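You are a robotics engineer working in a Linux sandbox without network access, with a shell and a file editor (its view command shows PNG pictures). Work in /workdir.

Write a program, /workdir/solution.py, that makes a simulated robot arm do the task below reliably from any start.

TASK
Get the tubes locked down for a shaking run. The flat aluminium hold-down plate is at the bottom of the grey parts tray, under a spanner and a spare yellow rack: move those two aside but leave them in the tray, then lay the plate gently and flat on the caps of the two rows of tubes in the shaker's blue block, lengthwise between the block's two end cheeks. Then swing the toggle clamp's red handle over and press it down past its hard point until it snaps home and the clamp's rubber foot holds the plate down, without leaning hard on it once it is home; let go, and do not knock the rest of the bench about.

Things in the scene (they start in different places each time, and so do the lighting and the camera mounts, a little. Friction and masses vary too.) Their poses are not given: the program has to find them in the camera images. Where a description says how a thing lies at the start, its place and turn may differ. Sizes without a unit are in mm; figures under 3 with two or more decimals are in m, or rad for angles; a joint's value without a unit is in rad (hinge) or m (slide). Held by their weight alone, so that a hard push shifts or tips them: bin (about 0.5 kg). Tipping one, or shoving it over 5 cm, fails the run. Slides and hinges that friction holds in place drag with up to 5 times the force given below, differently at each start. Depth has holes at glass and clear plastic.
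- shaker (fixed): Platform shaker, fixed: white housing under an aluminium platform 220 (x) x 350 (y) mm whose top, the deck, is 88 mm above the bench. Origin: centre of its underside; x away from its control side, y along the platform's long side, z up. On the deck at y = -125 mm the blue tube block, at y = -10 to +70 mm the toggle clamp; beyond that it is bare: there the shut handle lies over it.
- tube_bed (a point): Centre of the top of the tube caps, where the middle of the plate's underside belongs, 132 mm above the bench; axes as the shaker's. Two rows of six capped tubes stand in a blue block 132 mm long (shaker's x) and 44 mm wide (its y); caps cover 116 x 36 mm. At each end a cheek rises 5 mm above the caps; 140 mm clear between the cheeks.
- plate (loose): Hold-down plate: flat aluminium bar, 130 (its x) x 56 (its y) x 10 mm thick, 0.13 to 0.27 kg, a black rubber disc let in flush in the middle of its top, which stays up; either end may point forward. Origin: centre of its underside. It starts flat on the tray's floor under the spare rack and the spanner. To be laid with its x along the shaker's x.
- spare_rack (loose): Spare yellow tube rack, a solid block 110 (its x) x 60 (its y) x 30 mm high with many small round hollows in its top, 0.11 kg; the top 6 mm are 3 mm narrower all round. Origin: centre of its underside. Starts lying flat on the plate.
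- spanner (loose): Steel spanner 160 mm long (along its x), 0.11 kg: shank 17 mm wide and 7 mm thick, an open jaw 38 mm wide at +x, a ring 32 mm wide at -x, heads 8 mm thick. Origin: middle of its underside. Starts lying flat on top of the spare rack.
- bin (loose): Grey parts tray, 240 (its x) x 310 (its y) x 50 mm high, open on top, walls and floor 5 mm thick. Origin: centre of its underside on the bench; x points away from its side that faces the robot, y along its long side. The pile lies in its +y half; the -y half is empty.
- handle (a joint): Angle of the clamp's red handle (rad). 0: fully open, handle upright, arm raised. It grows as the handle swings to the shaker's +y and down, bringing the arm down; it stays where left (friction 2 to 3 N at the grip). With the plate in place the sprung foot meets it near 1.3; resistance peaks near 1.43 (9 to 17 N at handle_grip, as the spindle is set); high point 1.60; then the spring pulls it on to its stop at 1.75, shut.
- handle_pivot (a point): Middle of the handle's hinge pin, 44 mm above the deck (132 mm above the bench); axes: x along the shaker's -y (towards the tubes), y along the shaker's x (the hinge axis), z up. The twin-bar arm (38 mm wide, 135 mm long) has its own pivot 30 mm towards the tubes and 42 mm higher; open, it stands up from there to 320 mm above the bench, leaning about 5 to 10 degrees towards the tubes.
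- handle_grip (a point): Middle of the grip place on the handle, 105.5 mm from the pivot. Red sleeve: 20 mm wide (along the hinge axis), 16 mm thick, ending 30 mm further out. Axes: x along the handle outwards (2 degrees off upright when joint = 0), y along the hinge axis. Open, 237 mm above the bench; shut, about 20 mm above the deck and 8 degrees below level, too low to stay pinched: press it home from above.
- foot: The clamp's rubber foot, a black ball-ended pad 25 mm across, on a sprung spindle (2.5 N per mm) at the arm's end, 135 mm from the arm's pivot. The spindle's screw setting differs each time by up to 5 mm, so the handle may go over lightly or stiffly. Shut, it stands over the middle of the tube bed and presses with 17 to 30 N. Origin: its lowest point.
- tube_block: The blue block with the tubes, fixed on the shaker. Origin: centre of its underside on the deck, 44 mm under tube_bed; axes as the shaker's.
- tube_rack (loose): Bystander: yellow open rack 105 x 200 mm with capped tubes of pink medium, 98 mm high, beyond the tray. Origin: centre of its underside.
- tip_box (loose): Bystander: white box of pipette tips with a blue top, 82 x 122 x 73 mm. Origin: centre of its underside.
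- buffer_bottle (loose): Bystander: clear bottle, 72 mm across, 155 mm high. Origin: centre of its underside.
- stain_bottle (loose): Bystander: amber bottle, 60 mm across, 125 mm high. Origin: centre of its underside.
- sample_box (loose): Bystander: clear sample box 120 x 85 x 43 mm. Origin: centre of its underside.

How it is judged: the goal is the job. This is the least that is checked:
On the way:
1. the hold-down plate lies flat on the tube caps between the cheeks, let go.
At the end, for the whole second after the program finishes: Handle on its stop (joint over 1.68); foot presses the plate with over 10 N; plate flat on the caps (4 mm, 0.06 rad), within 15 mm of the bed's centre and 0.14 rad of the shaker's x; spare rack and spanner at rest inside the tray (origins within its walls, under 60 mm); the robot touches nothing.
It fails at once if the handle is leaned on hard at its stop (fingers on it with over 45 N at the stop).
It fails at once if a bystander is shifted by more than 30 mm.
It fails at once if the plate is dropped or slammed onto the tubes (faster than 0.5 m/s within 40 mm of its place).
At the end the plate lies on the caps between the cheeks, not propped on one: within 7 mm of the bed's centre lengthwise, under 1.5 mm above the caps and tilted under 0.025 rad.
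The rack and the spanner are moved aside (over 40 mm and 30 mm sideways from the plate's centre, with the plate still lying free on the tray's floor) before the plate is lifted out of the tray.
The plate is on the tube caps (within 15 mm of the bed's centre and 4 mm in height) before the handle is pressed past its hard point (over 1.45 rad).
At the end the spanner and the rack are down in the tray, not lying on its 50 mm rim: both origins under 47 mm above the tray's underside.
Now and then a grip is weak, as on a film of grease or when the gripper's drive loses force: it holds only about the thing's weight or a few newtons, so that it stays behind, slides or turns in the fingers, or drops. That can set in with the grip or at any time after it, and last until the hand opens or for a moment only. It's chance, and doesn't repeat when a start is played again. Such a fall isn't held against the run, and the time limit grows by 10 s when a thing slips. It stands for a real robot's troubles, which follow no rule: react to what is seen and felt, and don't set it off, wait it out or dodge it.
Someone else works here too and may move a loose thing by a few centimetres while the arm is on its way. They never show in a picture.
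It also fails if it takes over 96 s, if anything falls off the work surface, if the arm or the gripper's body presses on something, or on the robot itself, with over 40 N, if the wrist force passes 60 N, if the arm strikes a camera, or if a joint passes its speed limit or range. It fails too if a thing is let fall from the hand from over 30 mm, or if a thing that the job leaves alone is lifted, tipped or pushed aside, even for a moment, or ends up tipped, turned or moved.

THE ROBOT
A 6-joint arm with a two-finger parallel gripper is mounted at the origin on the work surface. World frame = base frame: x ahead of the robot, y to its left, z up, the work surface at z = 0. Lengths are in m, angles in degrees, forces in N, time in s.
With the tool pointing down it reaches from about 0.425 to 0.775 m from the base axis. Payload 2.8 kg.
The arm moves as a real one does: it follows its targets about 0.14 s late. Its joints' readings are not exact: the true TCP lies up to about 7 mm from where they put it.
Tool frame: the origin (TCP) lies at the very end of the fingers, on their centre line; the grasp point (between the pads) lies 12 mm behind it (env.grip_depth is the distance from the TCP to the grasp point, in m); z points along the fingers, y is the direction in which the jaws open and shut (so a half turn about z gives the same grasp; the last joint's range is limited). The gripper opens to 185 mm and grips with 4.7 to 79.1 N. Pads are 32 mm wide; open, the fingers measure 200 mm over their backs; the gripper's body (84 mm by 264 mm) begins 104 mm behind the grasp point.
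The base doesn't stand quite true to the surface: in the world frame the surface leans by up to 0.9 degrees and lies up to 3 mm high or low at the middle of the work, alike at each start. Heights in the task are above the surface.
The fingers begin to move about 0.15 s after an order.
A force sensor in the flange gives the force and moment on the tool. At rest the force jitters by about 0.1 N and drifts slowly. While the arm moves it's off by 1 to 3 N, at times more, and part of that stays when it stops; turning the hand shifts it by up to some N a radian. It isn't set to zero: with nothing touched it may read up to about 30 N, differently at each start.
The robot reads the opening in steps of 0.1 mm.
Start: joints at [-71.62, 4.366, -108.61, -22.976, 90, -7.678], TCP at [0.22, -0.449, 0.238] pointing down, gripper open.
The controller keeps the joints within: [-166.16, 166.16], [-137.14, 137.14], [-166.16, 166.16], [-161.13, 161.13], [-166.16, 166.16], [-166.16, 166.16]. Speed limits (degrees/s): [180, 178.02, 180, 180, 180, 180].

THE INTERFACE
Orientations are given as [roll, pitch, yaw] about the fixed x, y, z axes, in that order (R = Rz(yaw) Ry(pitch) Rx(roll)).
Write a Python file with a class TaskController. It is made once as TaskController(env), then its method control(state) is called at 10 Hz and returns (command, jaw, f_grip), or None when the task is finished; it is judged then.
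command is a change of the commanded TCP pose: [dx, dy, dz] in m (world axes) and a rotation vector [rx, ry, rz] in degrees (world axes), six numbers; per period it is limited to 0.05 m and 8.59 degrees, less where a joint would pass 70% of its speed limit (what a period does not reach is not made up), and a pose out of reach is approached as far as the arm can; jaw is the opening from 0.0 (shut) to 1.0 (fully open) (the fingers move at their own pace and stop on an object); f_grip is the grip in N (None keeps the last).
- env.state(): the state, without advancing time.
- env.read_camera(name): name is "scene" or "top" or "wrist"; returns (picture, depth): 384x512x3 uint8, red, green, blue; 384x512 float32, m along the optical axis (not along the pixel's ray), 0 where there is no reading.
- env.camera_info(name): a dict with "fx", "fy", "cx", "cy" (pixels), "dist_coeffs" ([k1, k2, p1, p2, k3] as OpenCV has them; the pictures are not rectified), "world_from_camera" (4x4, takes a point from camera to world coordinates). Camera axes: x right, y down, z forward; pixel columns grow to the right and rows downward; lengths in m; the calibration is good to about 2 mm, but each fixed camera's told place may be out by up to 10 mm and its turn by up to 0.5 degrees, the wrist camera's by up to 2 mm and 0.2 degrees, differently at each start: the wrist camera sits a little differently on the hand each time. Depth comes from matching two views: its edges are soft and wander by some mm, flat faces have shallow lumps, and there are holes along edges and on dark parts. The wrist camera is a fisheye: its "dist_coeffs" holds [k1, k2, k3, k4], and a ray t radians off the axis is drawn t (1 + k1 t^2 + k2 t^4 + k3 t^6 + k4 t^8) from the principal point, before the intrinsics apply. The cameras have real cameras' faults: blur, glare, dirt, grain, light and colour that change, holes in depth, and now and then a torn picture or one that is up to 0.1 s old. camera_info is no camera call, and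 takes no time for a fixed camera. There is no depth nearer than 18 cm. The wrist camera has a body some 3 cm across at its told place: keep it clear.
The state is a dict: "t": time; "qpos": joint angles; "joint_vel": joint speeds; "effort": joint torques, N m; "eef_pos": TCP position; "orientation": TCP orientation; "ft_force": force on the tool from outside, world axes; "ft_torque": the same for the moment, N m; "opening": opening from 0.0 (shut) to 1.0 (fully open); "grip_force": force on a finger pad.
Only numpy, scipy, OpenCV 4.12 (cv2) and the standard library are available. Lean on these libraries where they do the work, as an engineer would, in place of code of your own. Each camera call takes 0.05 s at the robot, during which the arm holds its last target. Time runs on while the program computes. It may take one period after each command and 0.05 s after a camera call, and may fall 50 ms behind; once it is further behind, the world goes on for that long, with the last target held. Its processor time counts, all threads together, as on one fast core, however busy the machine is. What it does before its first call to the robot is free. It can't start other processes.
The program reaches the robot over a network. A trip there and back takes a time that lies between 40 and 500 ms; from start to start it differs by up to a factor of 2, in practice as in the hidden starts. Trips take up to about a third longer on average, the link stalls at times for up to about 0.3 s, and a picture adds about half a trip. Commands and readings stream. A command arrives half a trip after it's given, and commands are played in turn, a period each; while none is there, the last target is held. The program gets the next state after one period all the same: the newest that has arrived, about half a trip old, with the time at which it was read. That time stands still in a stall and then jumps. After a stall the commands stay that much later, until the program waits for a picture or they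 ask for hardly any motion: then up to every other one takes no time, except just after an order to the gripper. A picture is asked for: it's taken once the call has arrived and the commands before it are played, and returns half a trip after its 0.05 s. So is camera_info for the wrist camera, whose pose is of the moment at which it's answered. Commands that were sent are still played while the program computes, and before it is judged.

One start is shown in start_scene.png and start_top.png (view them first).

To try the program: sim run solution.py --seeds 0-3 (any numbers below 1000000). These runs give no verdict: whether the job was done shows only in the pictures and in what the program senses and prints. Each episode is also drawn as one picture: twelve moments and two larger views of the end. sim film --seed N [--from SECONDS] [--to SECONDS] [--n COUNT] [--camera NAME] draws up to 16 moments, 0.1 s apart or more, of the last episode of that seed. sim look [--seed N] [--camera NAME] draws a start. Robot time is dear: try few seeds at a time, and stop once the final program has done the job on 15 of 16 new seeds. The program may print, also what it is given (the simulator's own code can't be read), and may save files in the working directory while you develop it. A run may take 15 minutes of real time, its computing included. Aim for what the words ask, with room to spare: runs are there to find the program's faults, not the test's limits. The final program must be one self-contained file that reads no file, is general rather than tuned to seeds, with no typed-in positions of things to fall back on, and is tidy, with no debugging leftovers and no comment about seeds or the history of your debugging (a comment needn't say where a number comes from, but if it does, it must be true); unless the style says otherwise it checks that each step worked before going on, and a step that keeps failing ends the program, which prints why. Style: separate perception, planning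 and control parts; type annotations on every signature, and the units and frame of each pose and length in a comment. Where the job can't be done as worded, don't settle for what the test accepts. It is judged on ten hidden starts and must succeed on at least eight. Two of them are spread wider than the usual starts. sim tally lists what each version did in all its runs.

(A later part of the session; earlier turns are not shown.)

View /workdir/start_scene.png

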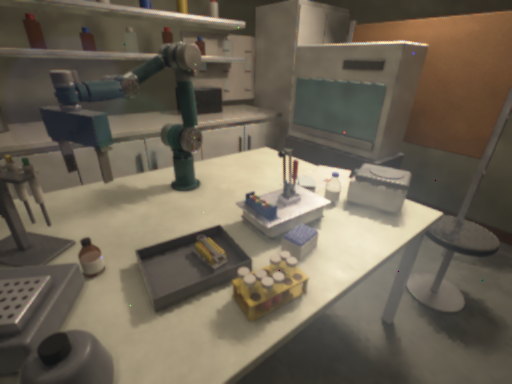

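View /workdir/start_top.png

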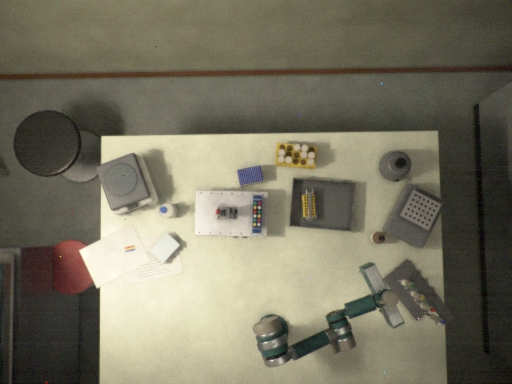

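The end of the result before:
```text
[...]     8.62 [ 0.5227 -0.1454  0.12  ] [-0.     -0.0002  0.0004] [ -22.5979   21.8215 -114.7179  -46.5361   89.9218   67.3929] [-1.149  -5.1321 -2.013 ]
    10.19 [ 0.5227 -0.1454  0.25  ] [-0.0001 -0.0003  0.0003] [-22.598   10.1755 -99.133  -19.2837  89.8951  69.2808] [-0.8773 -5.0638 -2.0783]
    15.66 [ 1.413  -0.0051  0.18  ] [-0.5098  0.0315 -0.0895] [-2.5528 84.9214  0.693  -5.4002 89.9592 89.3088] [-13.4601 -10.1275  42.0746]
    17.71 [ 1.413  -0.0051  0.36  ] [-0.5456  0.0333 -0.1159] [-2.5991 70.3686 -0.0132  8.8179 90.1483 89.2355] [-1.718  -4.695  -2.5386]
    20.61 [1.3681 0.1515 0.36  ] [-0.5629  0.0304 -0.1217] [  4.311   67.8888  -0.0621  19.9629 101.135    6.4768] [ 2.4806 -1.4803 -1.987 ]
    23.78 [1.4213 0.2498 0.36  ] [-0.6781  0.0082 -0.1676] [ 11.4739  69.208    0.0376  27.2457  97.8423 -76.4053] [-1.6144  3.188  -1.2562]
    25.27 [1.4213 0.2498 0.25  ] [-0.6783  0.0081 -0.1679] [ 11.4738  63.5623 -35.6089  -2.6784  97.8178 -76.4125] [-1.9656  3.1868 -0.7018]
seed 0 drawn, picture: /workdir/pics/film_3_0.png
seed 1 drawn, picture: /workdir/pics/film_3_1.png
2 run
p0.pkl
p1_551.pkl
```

```bash
cd /workdir; cat > dev/v1.py <<'E'
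import pickle,cv2,numpy as np,sys
d=pickle.load(open('data/p1_551.pkl','rb'))
def cloud(i,D):
    v,u=np.mgrid[:384,:512]
    K=np.array([[i['fx'],0,i['cx']],[0,i['fy'],i['cy']],[0,0,1]])
    n=cv2.fisheye.undistortPoints(np.stack([u,v],-1).reshape(-1,1,2).astype(float),K,np.array(i['dist_coeffs'])).reshape(384,512,2)
    P=np.dstack([n*D[...,None],D]);T=i['world_from_camera']; return P@T[:3,:3].T+T[:3,3]
w=[x for x in d if x[0]=='wrist']
def show(ks,name,z0,z1):
  out=[]
  for k in ks:
    c,i,rgb,D,st=w[k]
    W=cloud(i,D)
    h=cv2.applyColorMap(np.clip((W[...,2]-z0)/(z1-z0)*255,0,255).astype('u1'),cv2.COLORMAP_TURBO); h[D==0]=0
    sl=np.s_[70:290,106:406]
    out.append(np.hstack([cv2.resize(x[sl],None,fx=3,fy=3,interpolation=cv2.INTER_CUBIC) for x in (rgb[...,::-1],h)]))
  cv2.imwrite(name,np.vstack(out))
show([0,1,3],'m.png',-0.01,0.07)
show([4,5],'m2.png',0.07,0.16)
show([6,8,9],'m3.png',0.07,0.33)
E
python3 dev/v1.py
```

View /workdir/m.png

View /workdir/m2.png

View /workdir/m3.png

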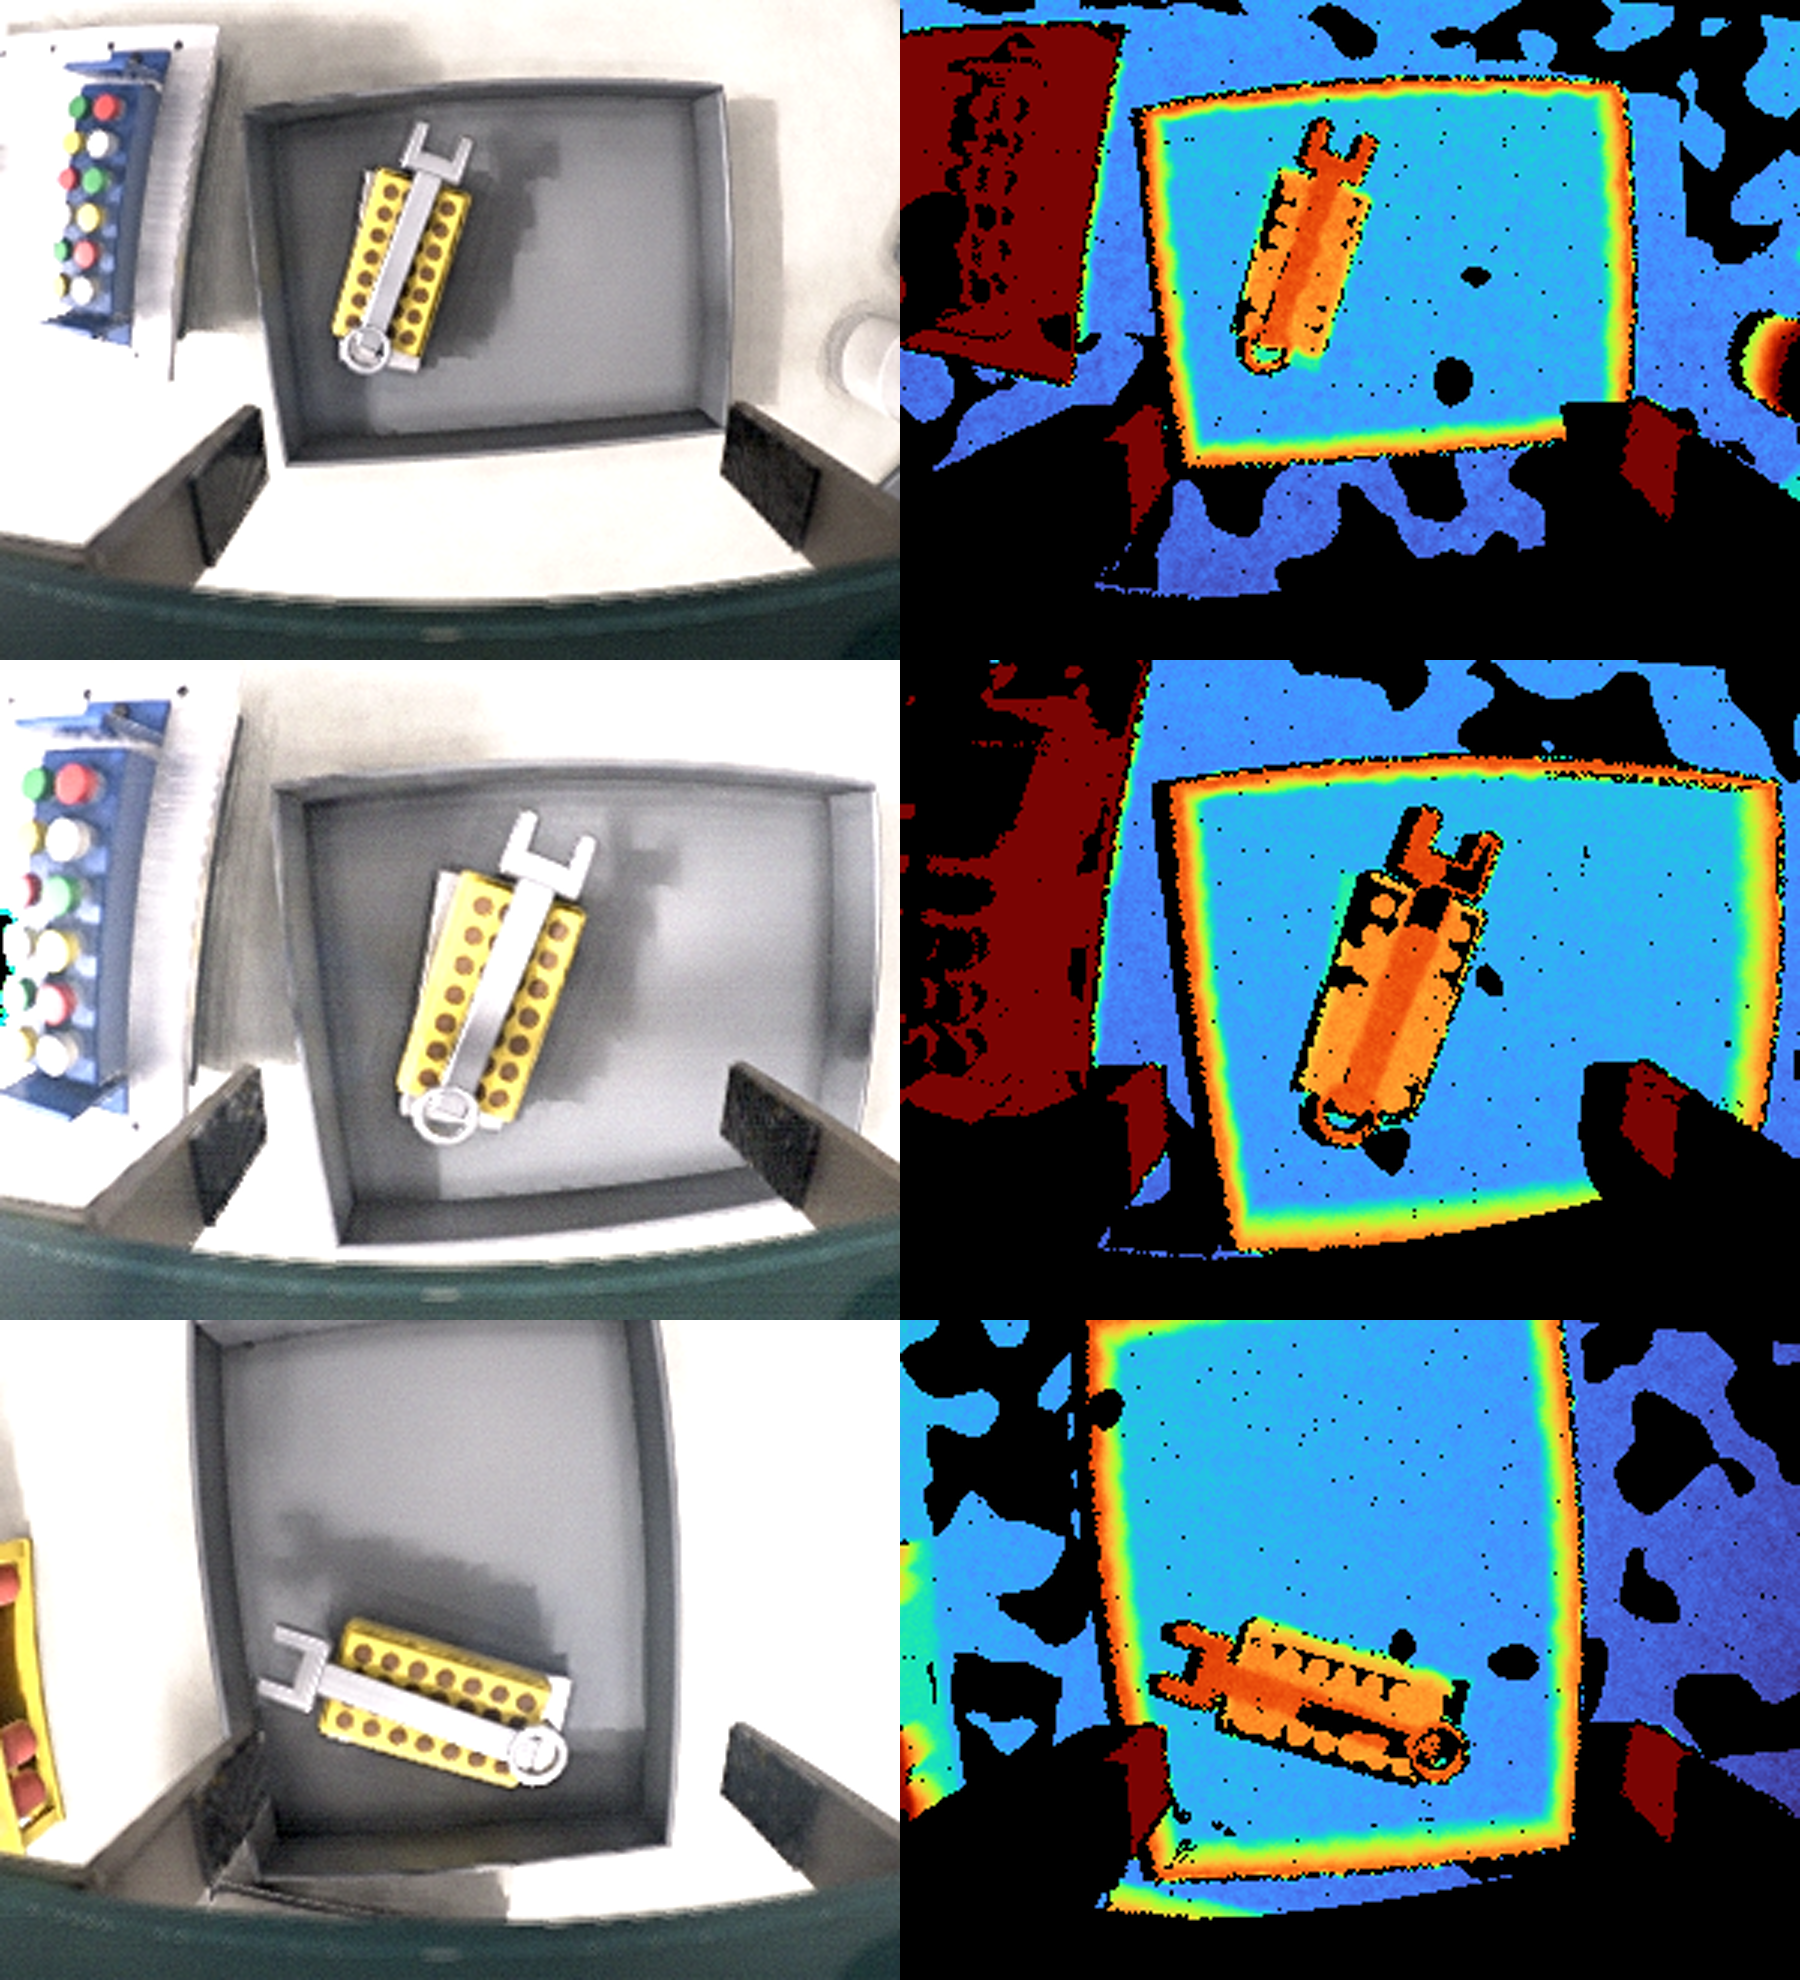

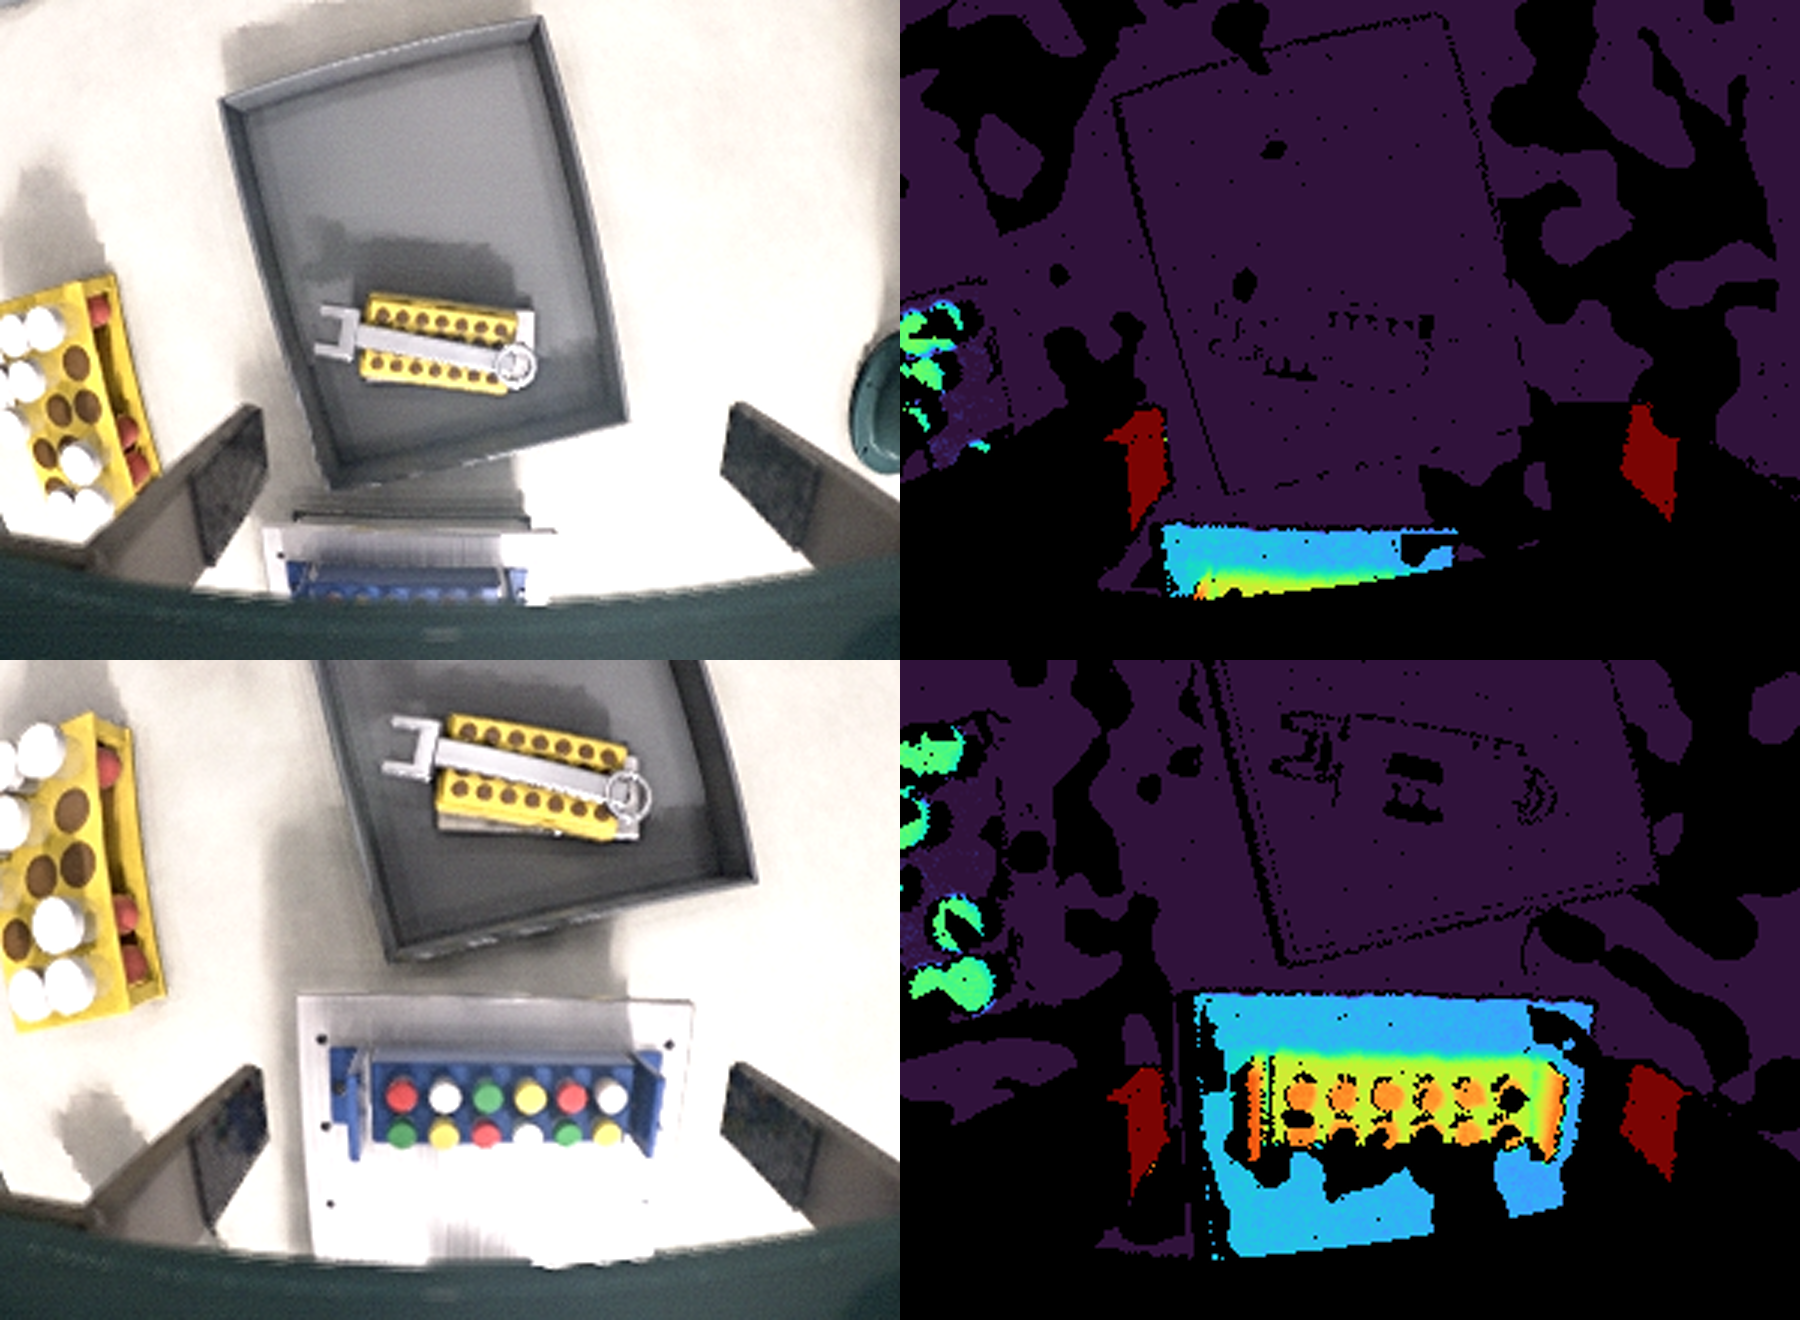

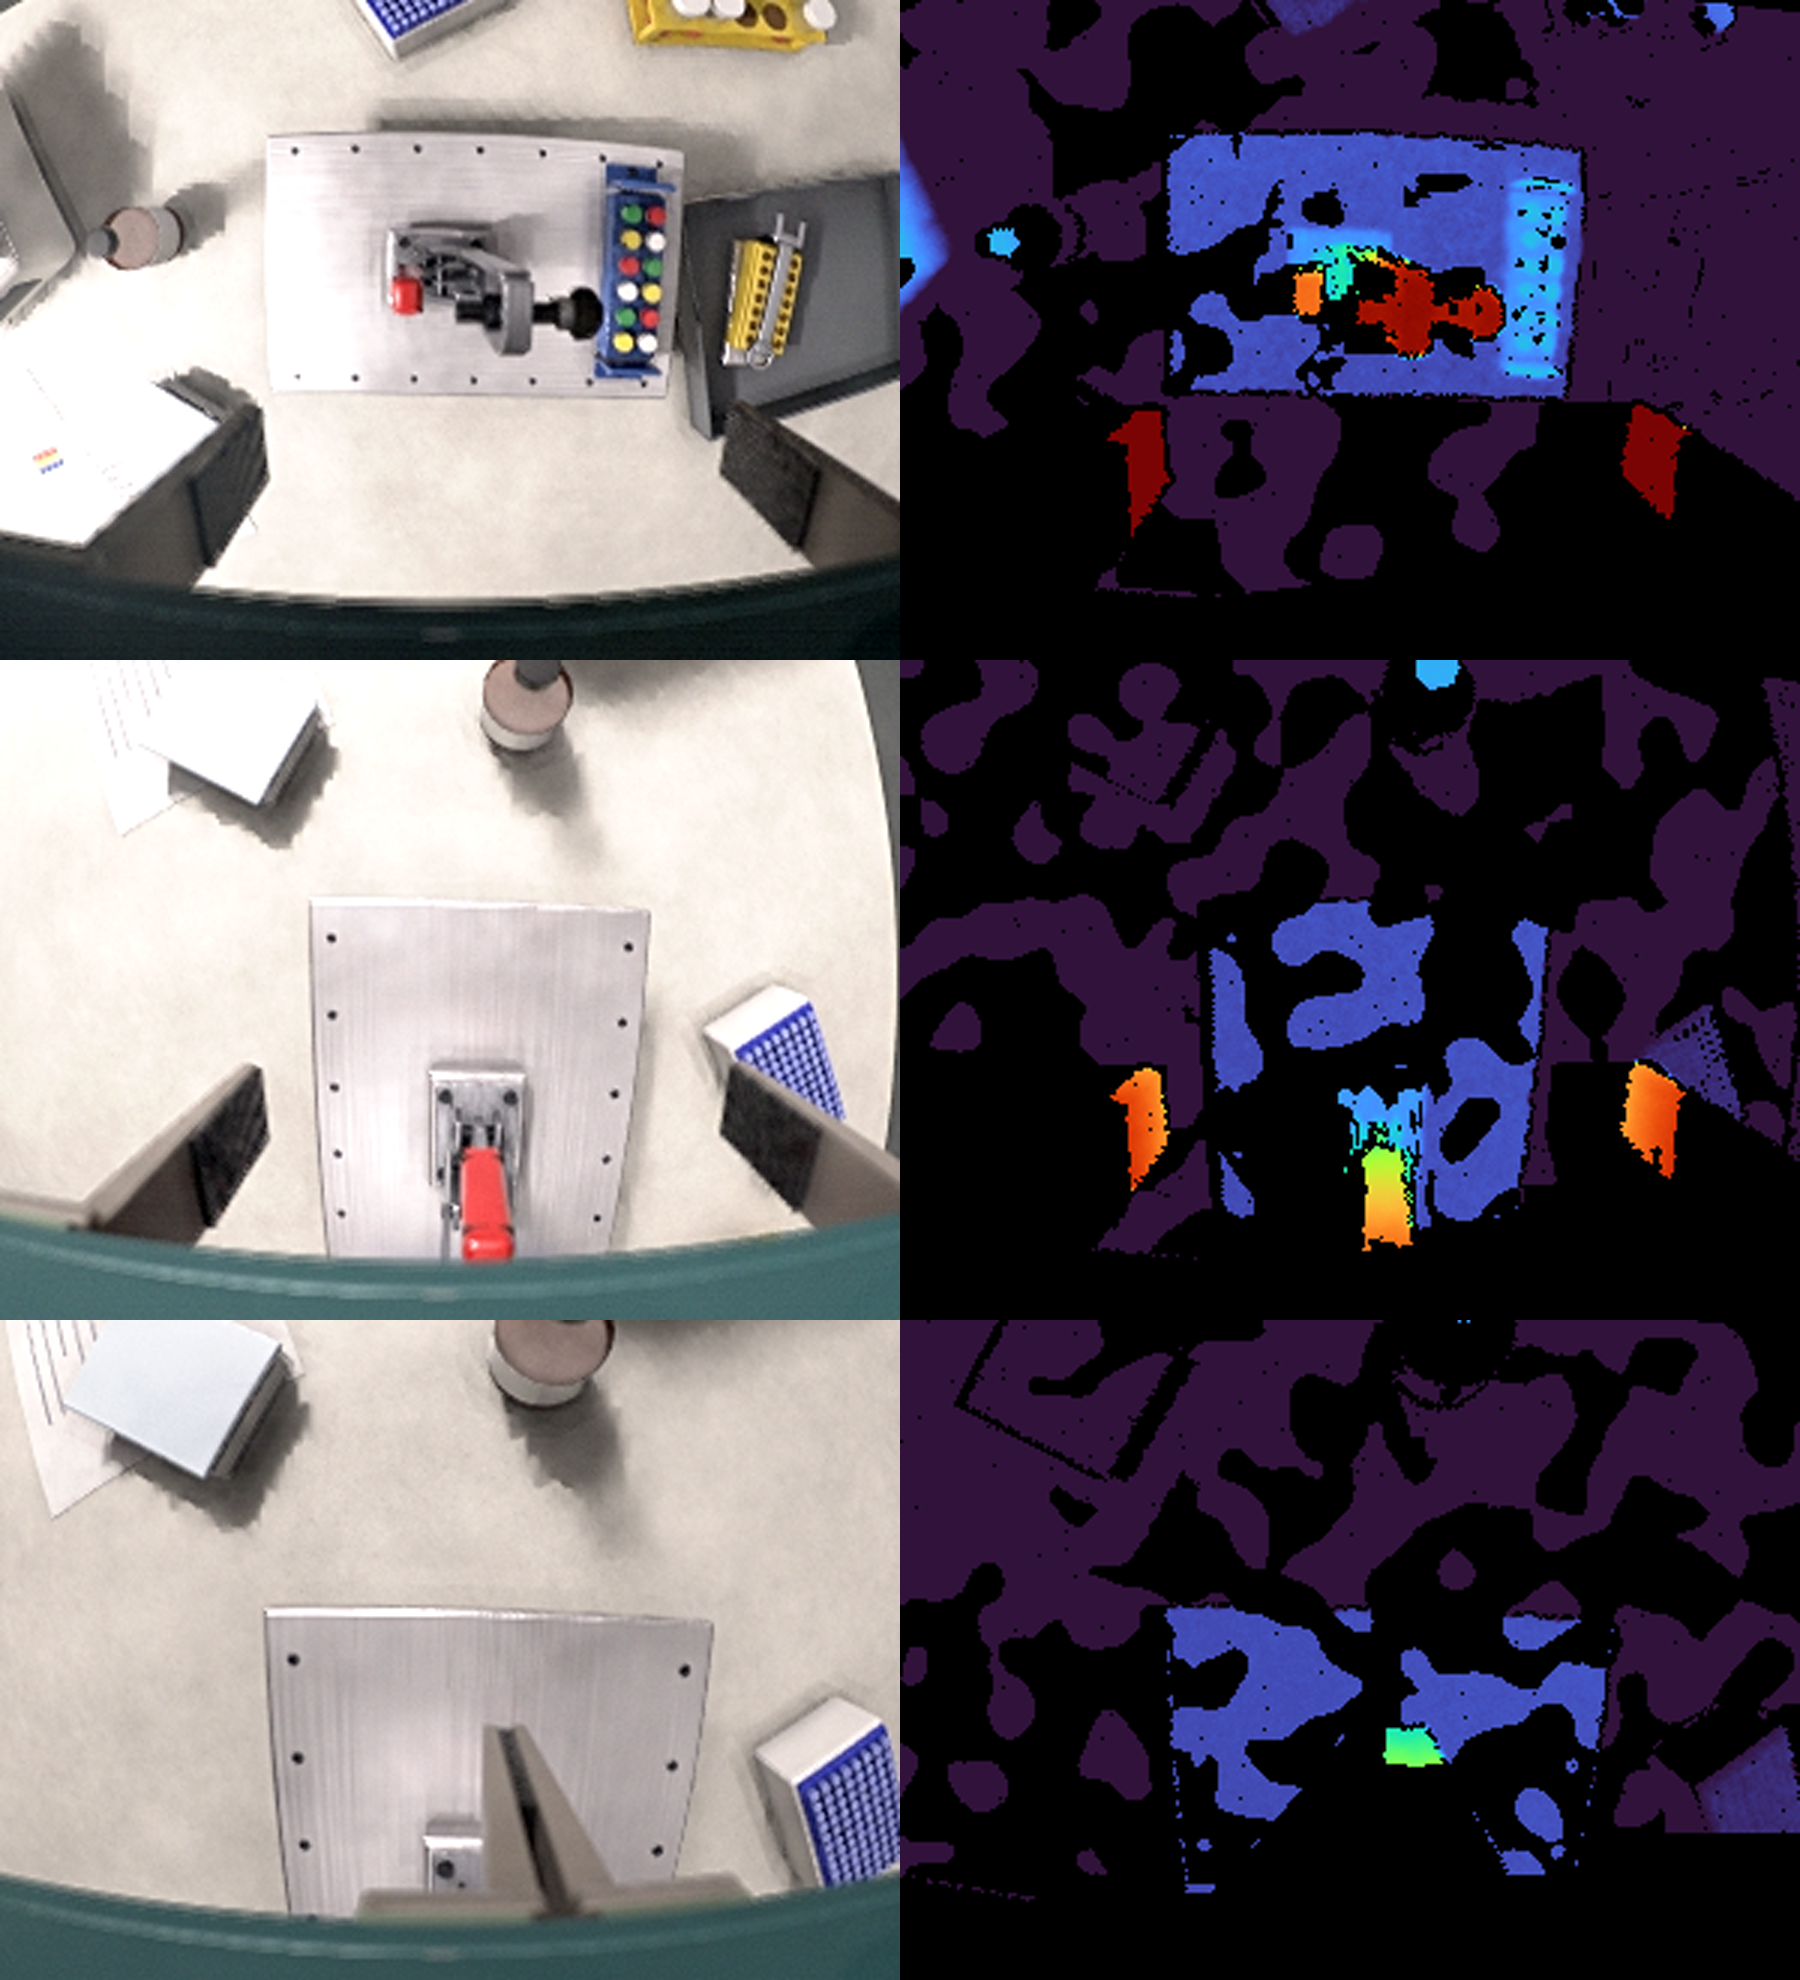

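```bash
cd /workdir; cat > dev/v2.py <<'E'
exec(open('dev/v1.py').read().split('def show')[0])
np.set_printoptions(precision=4,suppress=True)
def proj(i,P):
    T=np.linalg.inv(i['world_from_camera']); C=P@T[:3,:3].T+T[:3,3]
    K=np.array([[i['fx'],0,i['cx']],[0,i['fy'],i['cy']],[0,0,1]])
    return cv2.fisheye.distortPoints((C[...,:2]/C[...,2:]).reshape(-1,1,2),K,np.array(i['dist_coeffs'])).reshape(*P.shape[:-1],2).astype('f4')
for k,(c,i,rgb,D,st) in enumerate(w):
    W=cloud(i,D); 
    for nm,z0 in(('bench',0),('deck',0.088)):
        m=(D>0)&(abs(W[...,2]-z0)<0.012)&(np.linalg.norm(W[...,:2]-st['eef_pos'][:2],axis=-1)<0.3)
        P=W[m]
        if len(P)<1500: continue
        A=np.c_[P[:,:2]-st['eef_pos'][:2],np.ones(len(P))]; ok=np.ones(len(P),bool)
        for it in range(8):
            co=np.linalg.lstsq(A[ok],P[ok,2],rcond=None)[0]; r=P[:,2]-A@co; ok=abs(r)<max(0.0015,0.006*0.6**it)
        print(k,nm,co,ok.sum(),r[ok].std().round(5))
cc=np.array([0.5516,0.151]);y=np.radians(-9.36);R=np.array([[np.cos(y),-np.sin(y)],[np.sin(y),np.cos(y)]])
# side view of the clamp
img=np.full((800,1200,3),255,'u1'); img2=np.full((600,1200,3),255,'u1')
for k in (5,6,8):
    c,i,rgb,D,st=w[k]; W=cloud(i,D); m=D>0; P=W[m]; col=rgb[m][:,::-1]; L=(P[:,:2]-cc)@R
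    ok=(abs(L[:,0])<0.1)&(abs(L[:,1])<0.199)&(P[:,2]>0.075)&(P[:,2]<0.335)
    for l,p,q in zip(L[ok],P[ok],col[ok]):
        if abs(l[0])<0.04: cv2.circle(img,(int(600+l[1]*3000),int(800-(p[2]-0.07)*3000)),1,tuple(int(a*0.8) for a in q),-1)
        if p[2]>0.1: cv2.circle(img2,(int(600+l[1]*3000),int(300+l[0]*3000)),1,tuple(int(a*0.8) for a in q),-1)
for im in (img,img2):
  for a in range(0,1200,60): cv2.line(im,(a,0),(a,800),(220,220,220)); cv2.putText(im,str((a-600)//3),(a,12),0,0.4,(0,0,0))
for z in range(80,340,20): cv2.line(img,(0,800-(z-70)*3),(1200,800-(z-70)*3),(220,220,220)); cv2.putText(img,str(z),(0,800-(z-70)*3),0,0.4,(0,0,0))
for z in range(-80,100,20): cv2.line(img2,(0,300+z*3),(1200,300+z*3),(220,220,220)); cv2.putText(img2,str(z),(0,300+z*3),0,0.4,(0,0,0))
cv2.imwrite('m.png',np.vstack([img,img2]))
c,i,rgb,D,st=w[5]
gx,gy=np.meshgrid(np.arange(-0.12,0.12,0.00025),np.arange(-0.2,-0.06,0.00025))
o=[]
for z in (0.132,):
  P=np.dstack([np.dstack([gx,gy])@R.T+cc,gx*0+z]); uv=proj(i,P); o.append(cv2.remap(rgb[...,::-1],uv,None,cv2.INTER_CUBIC))
sc=[x for x in d if x[0]=='scene']
o.append(cv2.resize(sc[1][2][60:250,170:360,::-1],(960,960),interpolation=cv2.INTER_CUBIC))
cv2.imwrite('m2.png',np.vstack(o))
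E
python3 dev/v2.py
```

View /workdir/m.png

View /workdir/m2.png

```text
0 bench [ 0.0014 -0.0134  0.0073] 10237 0.00083
0 deck [0.0192 0.003  0.0894] 1605 0.00074
1 bench [-0.0004 -0.0098  0.0069] 14783 0.00083
1 deck [ 0.0171 -0.0017  0.0903] 3047 0.00066
2 bench [ 0.0005 -0.0118  0.0064] 15184 0.00082
2 deck [ 0.0167 -0.0014  0.09  ] 3977 0.00069
3 bench [0.0356 0.0009 0.0067] 15818 0.00083
4 bench [0.0278 0.0013 0.0061] 6113 0.00088
5 bench [ 0.0126 -0.0212  0.0032] 9189 0.00082
5 deck [ 0.0199 -0.0015  0.0916] 3925 0.00071
6 bench [0.0177 0.0031 0.0041] 4048 0.00083
6 deck [0.0171 0.0039 0.0918] 3991 0.00081
7 bench [0.0144 0.0039 0.0043] 4839 0.00084
7 deck [0.0096 0.002  0.0923] 2138 0.00083
8 bench [0.0148 0.0034 0.0044] 7025 0.0008
8 deck [0.0137 0.0035 0.0924] 3234 0.00075
9 bench [0.0143 0.003  0.004 ] 13744 0.00074
9 deck [0.0148 0.004  0.092 ] 3922 0.00069
```

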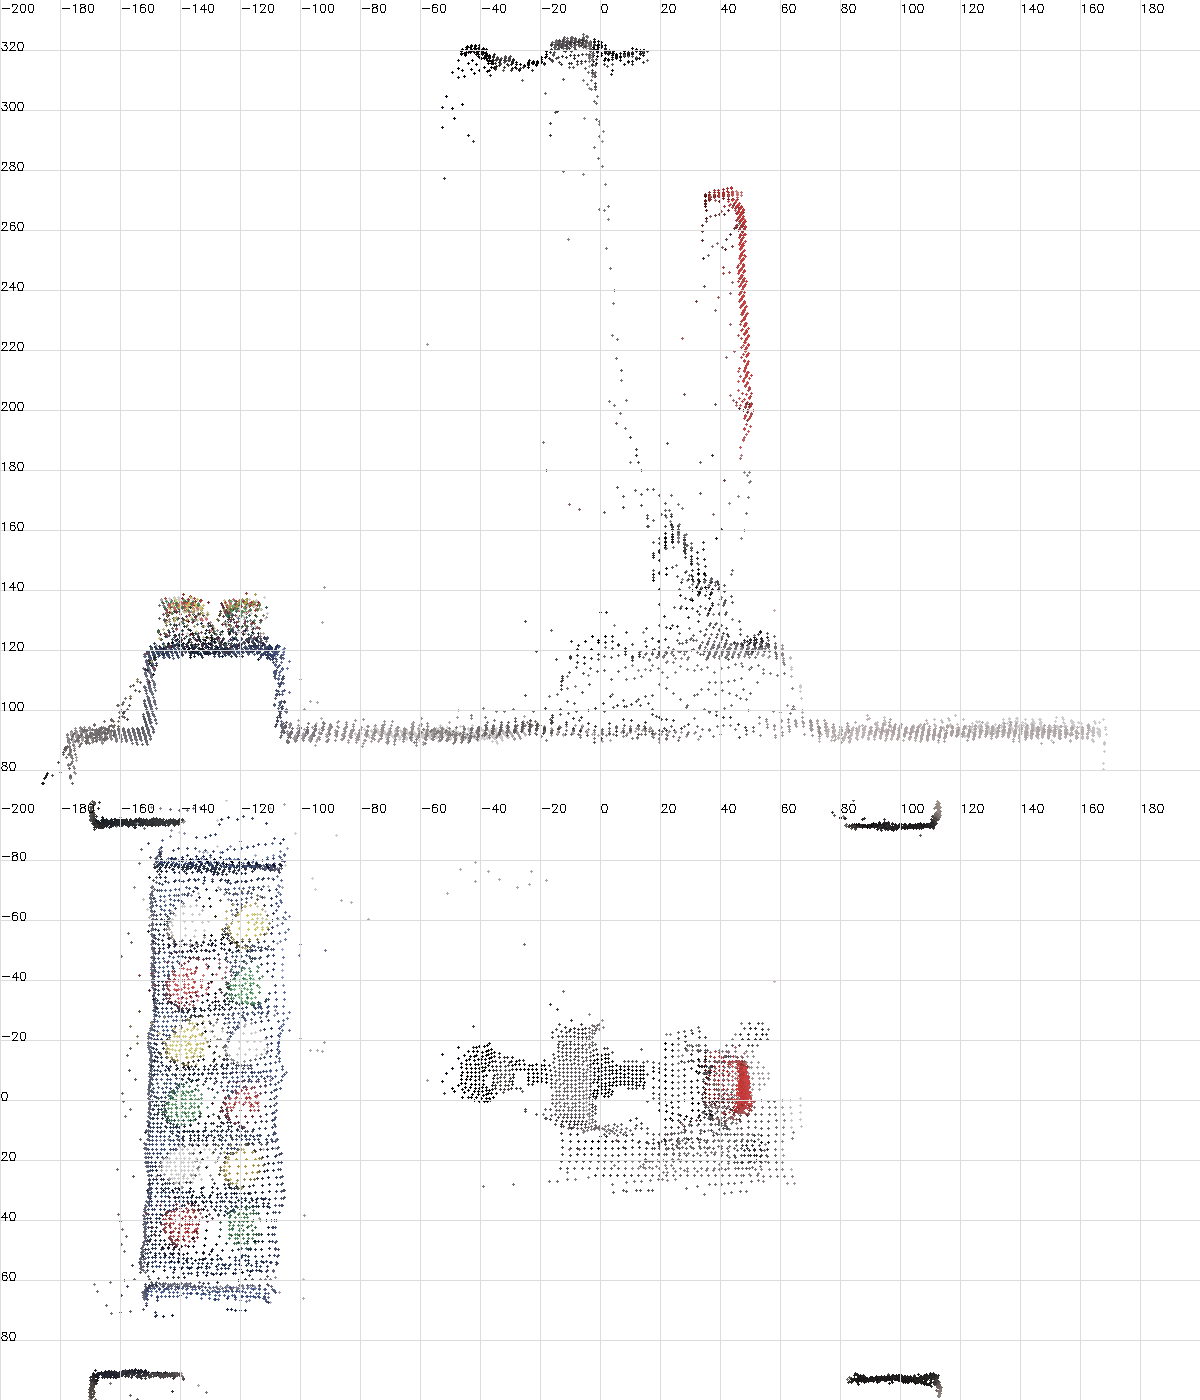

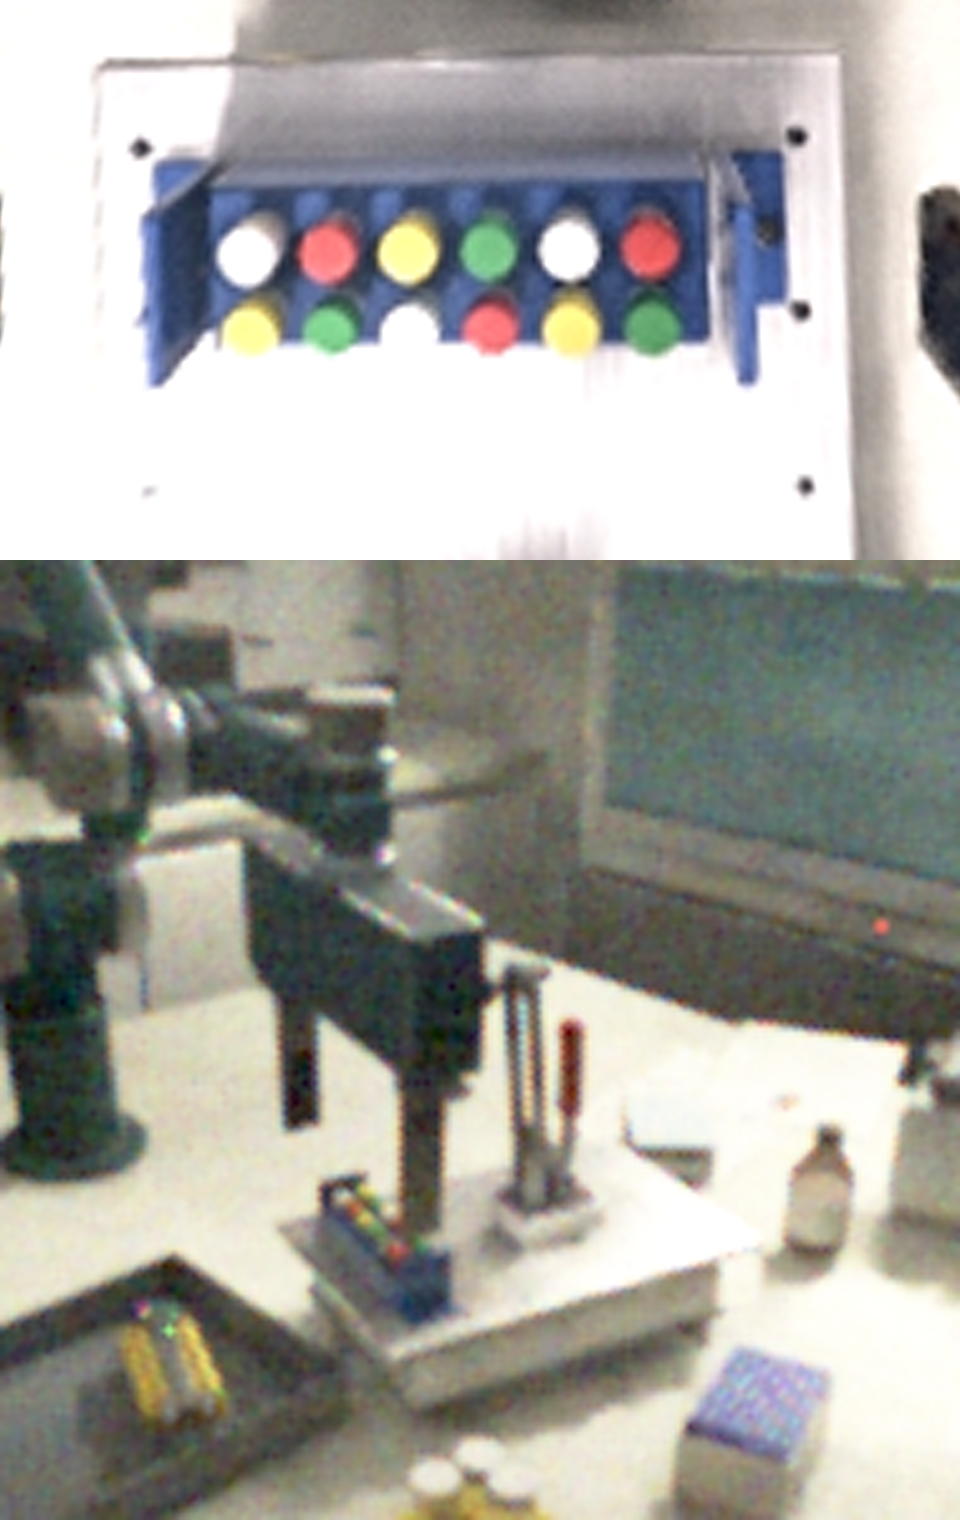

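```bash
cd /workdir; cat > dev/v3.py <<'E'
exec(open('dev/v2.py').read().split('for k,(c,i')[0])
from scipy.spatial.transform import Rotation as Ro
for c,i,rgb,D,st in w:
    T=np.eye(4);T[:3,:3]=Ro.from_euler('xyz',st['orientation'],degrees=True).as_matrix();T[:3,3]=st['eef_pos']
    H=np.linalg.inv(T)@i['world_from_camera']; print(H[:3,3],Ro.from_matrix(H[:3,:3]).as_euler('xyz',degrees=True))
    W=cloud(i,D); L=(W-T[:3,3])@T[:3,:3]; m=(D>0)&(L[...,2]<0.003)&(L[...,2]>-0.03)&(abs(L[...,0])<0.03)
    for s in (1,-1):
        q=L[m&(L[...,1]*s>0)]
        if len(q)>20: print('    ',np.percentile(q,[2,50,98],axis=0).T.ravel()*1000)
c,i,rgb,D,st=w[1]
y=np.radians(-16);R=np.array([[np.cos(y),-np.sin(y)],[np.sin(y),np.cos(y)]])
gx,gy=np.meshgrid(np.arange(-0.11,0.11,0.0002),np.arange(-0.05,0.05,0.0002))
P=np.dstack([np.dstack([gx,gy])@R.T+[0.468,-0.148],gx*0+0.054]); uv=proj(i,P); o=cv2.remap(rgb[...,::-1],uv,None,cv2.INTER_CUBIC)
for a in range(0,1100,50): cv2.line(o,(a,0),(a,20),(0,0,255))
h=[cv2.resize(((w[k][3]>0)*255).astype('u1'),(550,412)) for k in (1,2)]
cv2.imwrite('m.png',np.vstack([o,cv2.cvtColor(np.hstack(h),cv2.COLOR_GRAY2BGR)]))
E
python3 dev/v3.py
```

View /workdir/m.png

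```text
[ 0.0805 -0.0203 -0.2105] [-14.3568   0.0114  89.9926]
     [-15.8433   1.3349  14.2939  91.3275  92.6604 101.6291 -29.3868 -18.2048
  -4.0196]
     [-15.3659   3.4523  13.8981 -97.7575 -91.4422 -90.4906 -29.5604 -18.8745
  -3.199 ]
[ 0.0807 -0.0202 -0.2109] [-14.307    0.0311  89.9776]
     [-15.4562   1.0221  14.2958  91.1081  92.9326 100.1411 -29.6585 -18.1022
  -5.0317]
     [ -13.046     9.1797   28.6096 -198.127  -160.5353  -90.5819  -29.6338
  -16.7261    1.864 ]
[ 0.0805 -0.0203 -0.2103] [-14.3745  -0.0031  89.9856]
     [-16.2129   1.6077  14.0296  90.9004  92.4332 100.6896 -29.3123 -18.6033
  -4.1631]
     [ -15.216     9.16     28.8534 -198.5606 -160.514   -91.0436  -29.4468
  -16.883     1.8222]
[ 0.0805 -0.0203 -0.21  ] [-14.3978  -0.0033  89.9889]
     [-15.8887   1.3918  13.8089  90.4536  92.2626 103.039  -29.2468 -18.6725
  -3.4939]
     [-16.6004   2.3715  13.873  -98.2856 -91.4804 -90.5686 -29.2655 -19.0595
  -1.921 ]
[ 0.0805 -0.0203 -0.21  ] [-14.3926   0.0031  89.9886]
     [-28.2461  -1.223   20.5186  91.4353 410.0851 429.0877 -29.4214 -15.6058
   1.1559]
     [-20.0837   1.9483  13.8618 -98.7198 -91.5126 -90.4679 -29.7118 -18.9326
  -2.7531]
[ 0.0807 -0.0202 -0.2103] [-14.3888  -0.0235  90.0087]
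     [-15.775    1.2804  14.1153  90.9967  92.6148 101.1519 -29.551  -18.6658
  -3.7156]
     [-16.3595   3.5567  13.8803 -97.8283 -91.1635 -90.0235 -29.7039 -19.6381
  -7.3928]
[ 0.0805 -0.0203 -0.2101] [-14.3989  -0.0035  89.9937]
     [-16.0063   0.0677  13.8816  91.1924  92.6618  99.1147 -29.6218 -18.0973
  -4.0288]
     [-18.4026   2.9094  13.5755 -98.6854 -91.7288 -90.5365 -29.704  -19.2291
  -5.2781]
[ 0.0805 -0.0203 -0.2102] [-14.3837  -0.0004  89.9919]
     [-16.3632   0.5639  14.1888  91.341   92.4669 101.3312 -29.5678 -17.3767
  -3.8885]
     [-19.509    0.2543  13.89   -97.4793 -91.5894 -90.6323 -29.5096 -19.0115
  -4.4871]
[ 0.0806 -0.0202 -0.2104] [-14.3802   0.0066  89.9905]
     [-15.7195   1.9012  13.8461  91.287   92.5086 100.4838 -29.8204 -18.3345
  -4.7109]
     [-17.4943   2.5998  13.5402 -98.9574 -91.6305 -90.4134 -29.6157 -19.0388
  -3.8382]
[ 0.0805 -0.0203 -0.2102] [-14.3863  -0.006   89.9905]
     [  9.121   12.7711  13.7439   0.4089   4.1903  10.5342 -29.5374 -19.1065
  -3.2965]
     [ 12.12    13.3674  14.6343  -8.4186  -4.0148  -0.1071 -29.0681 -17.2542
  -8.448 ]
```

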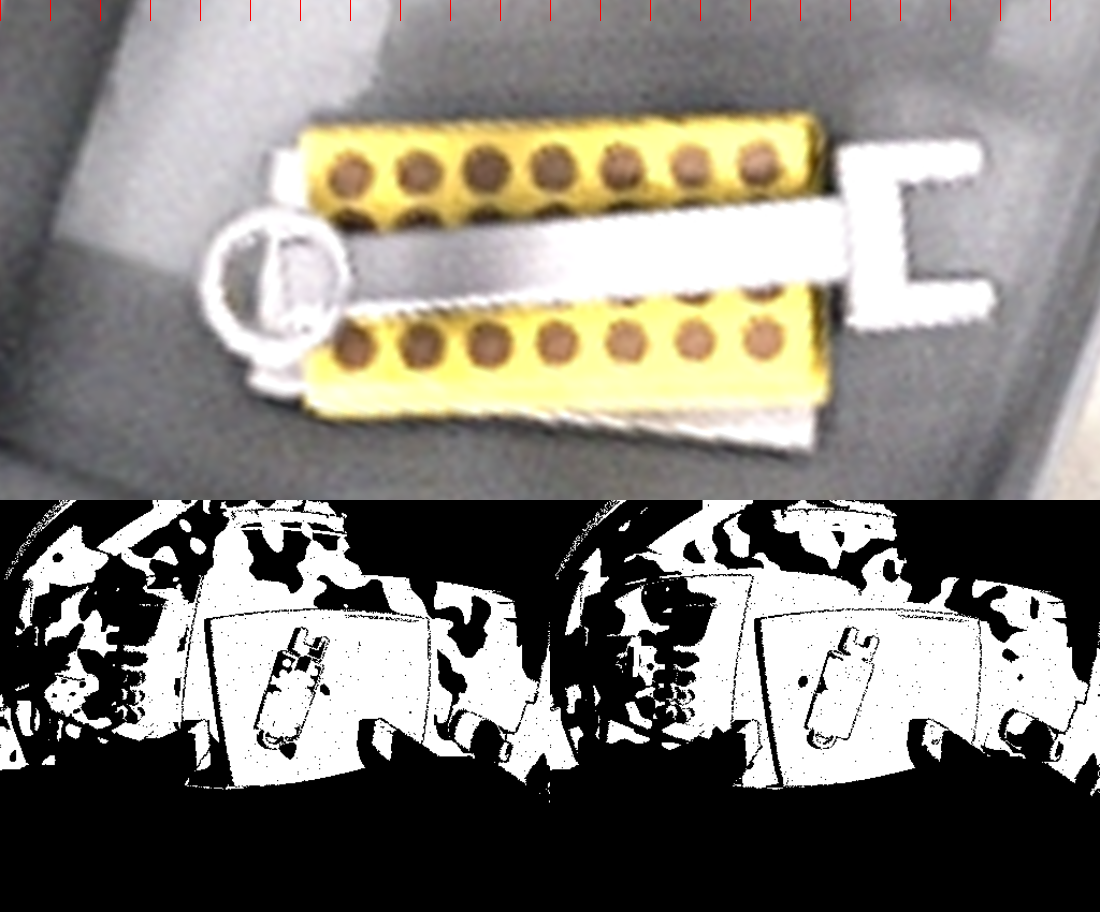

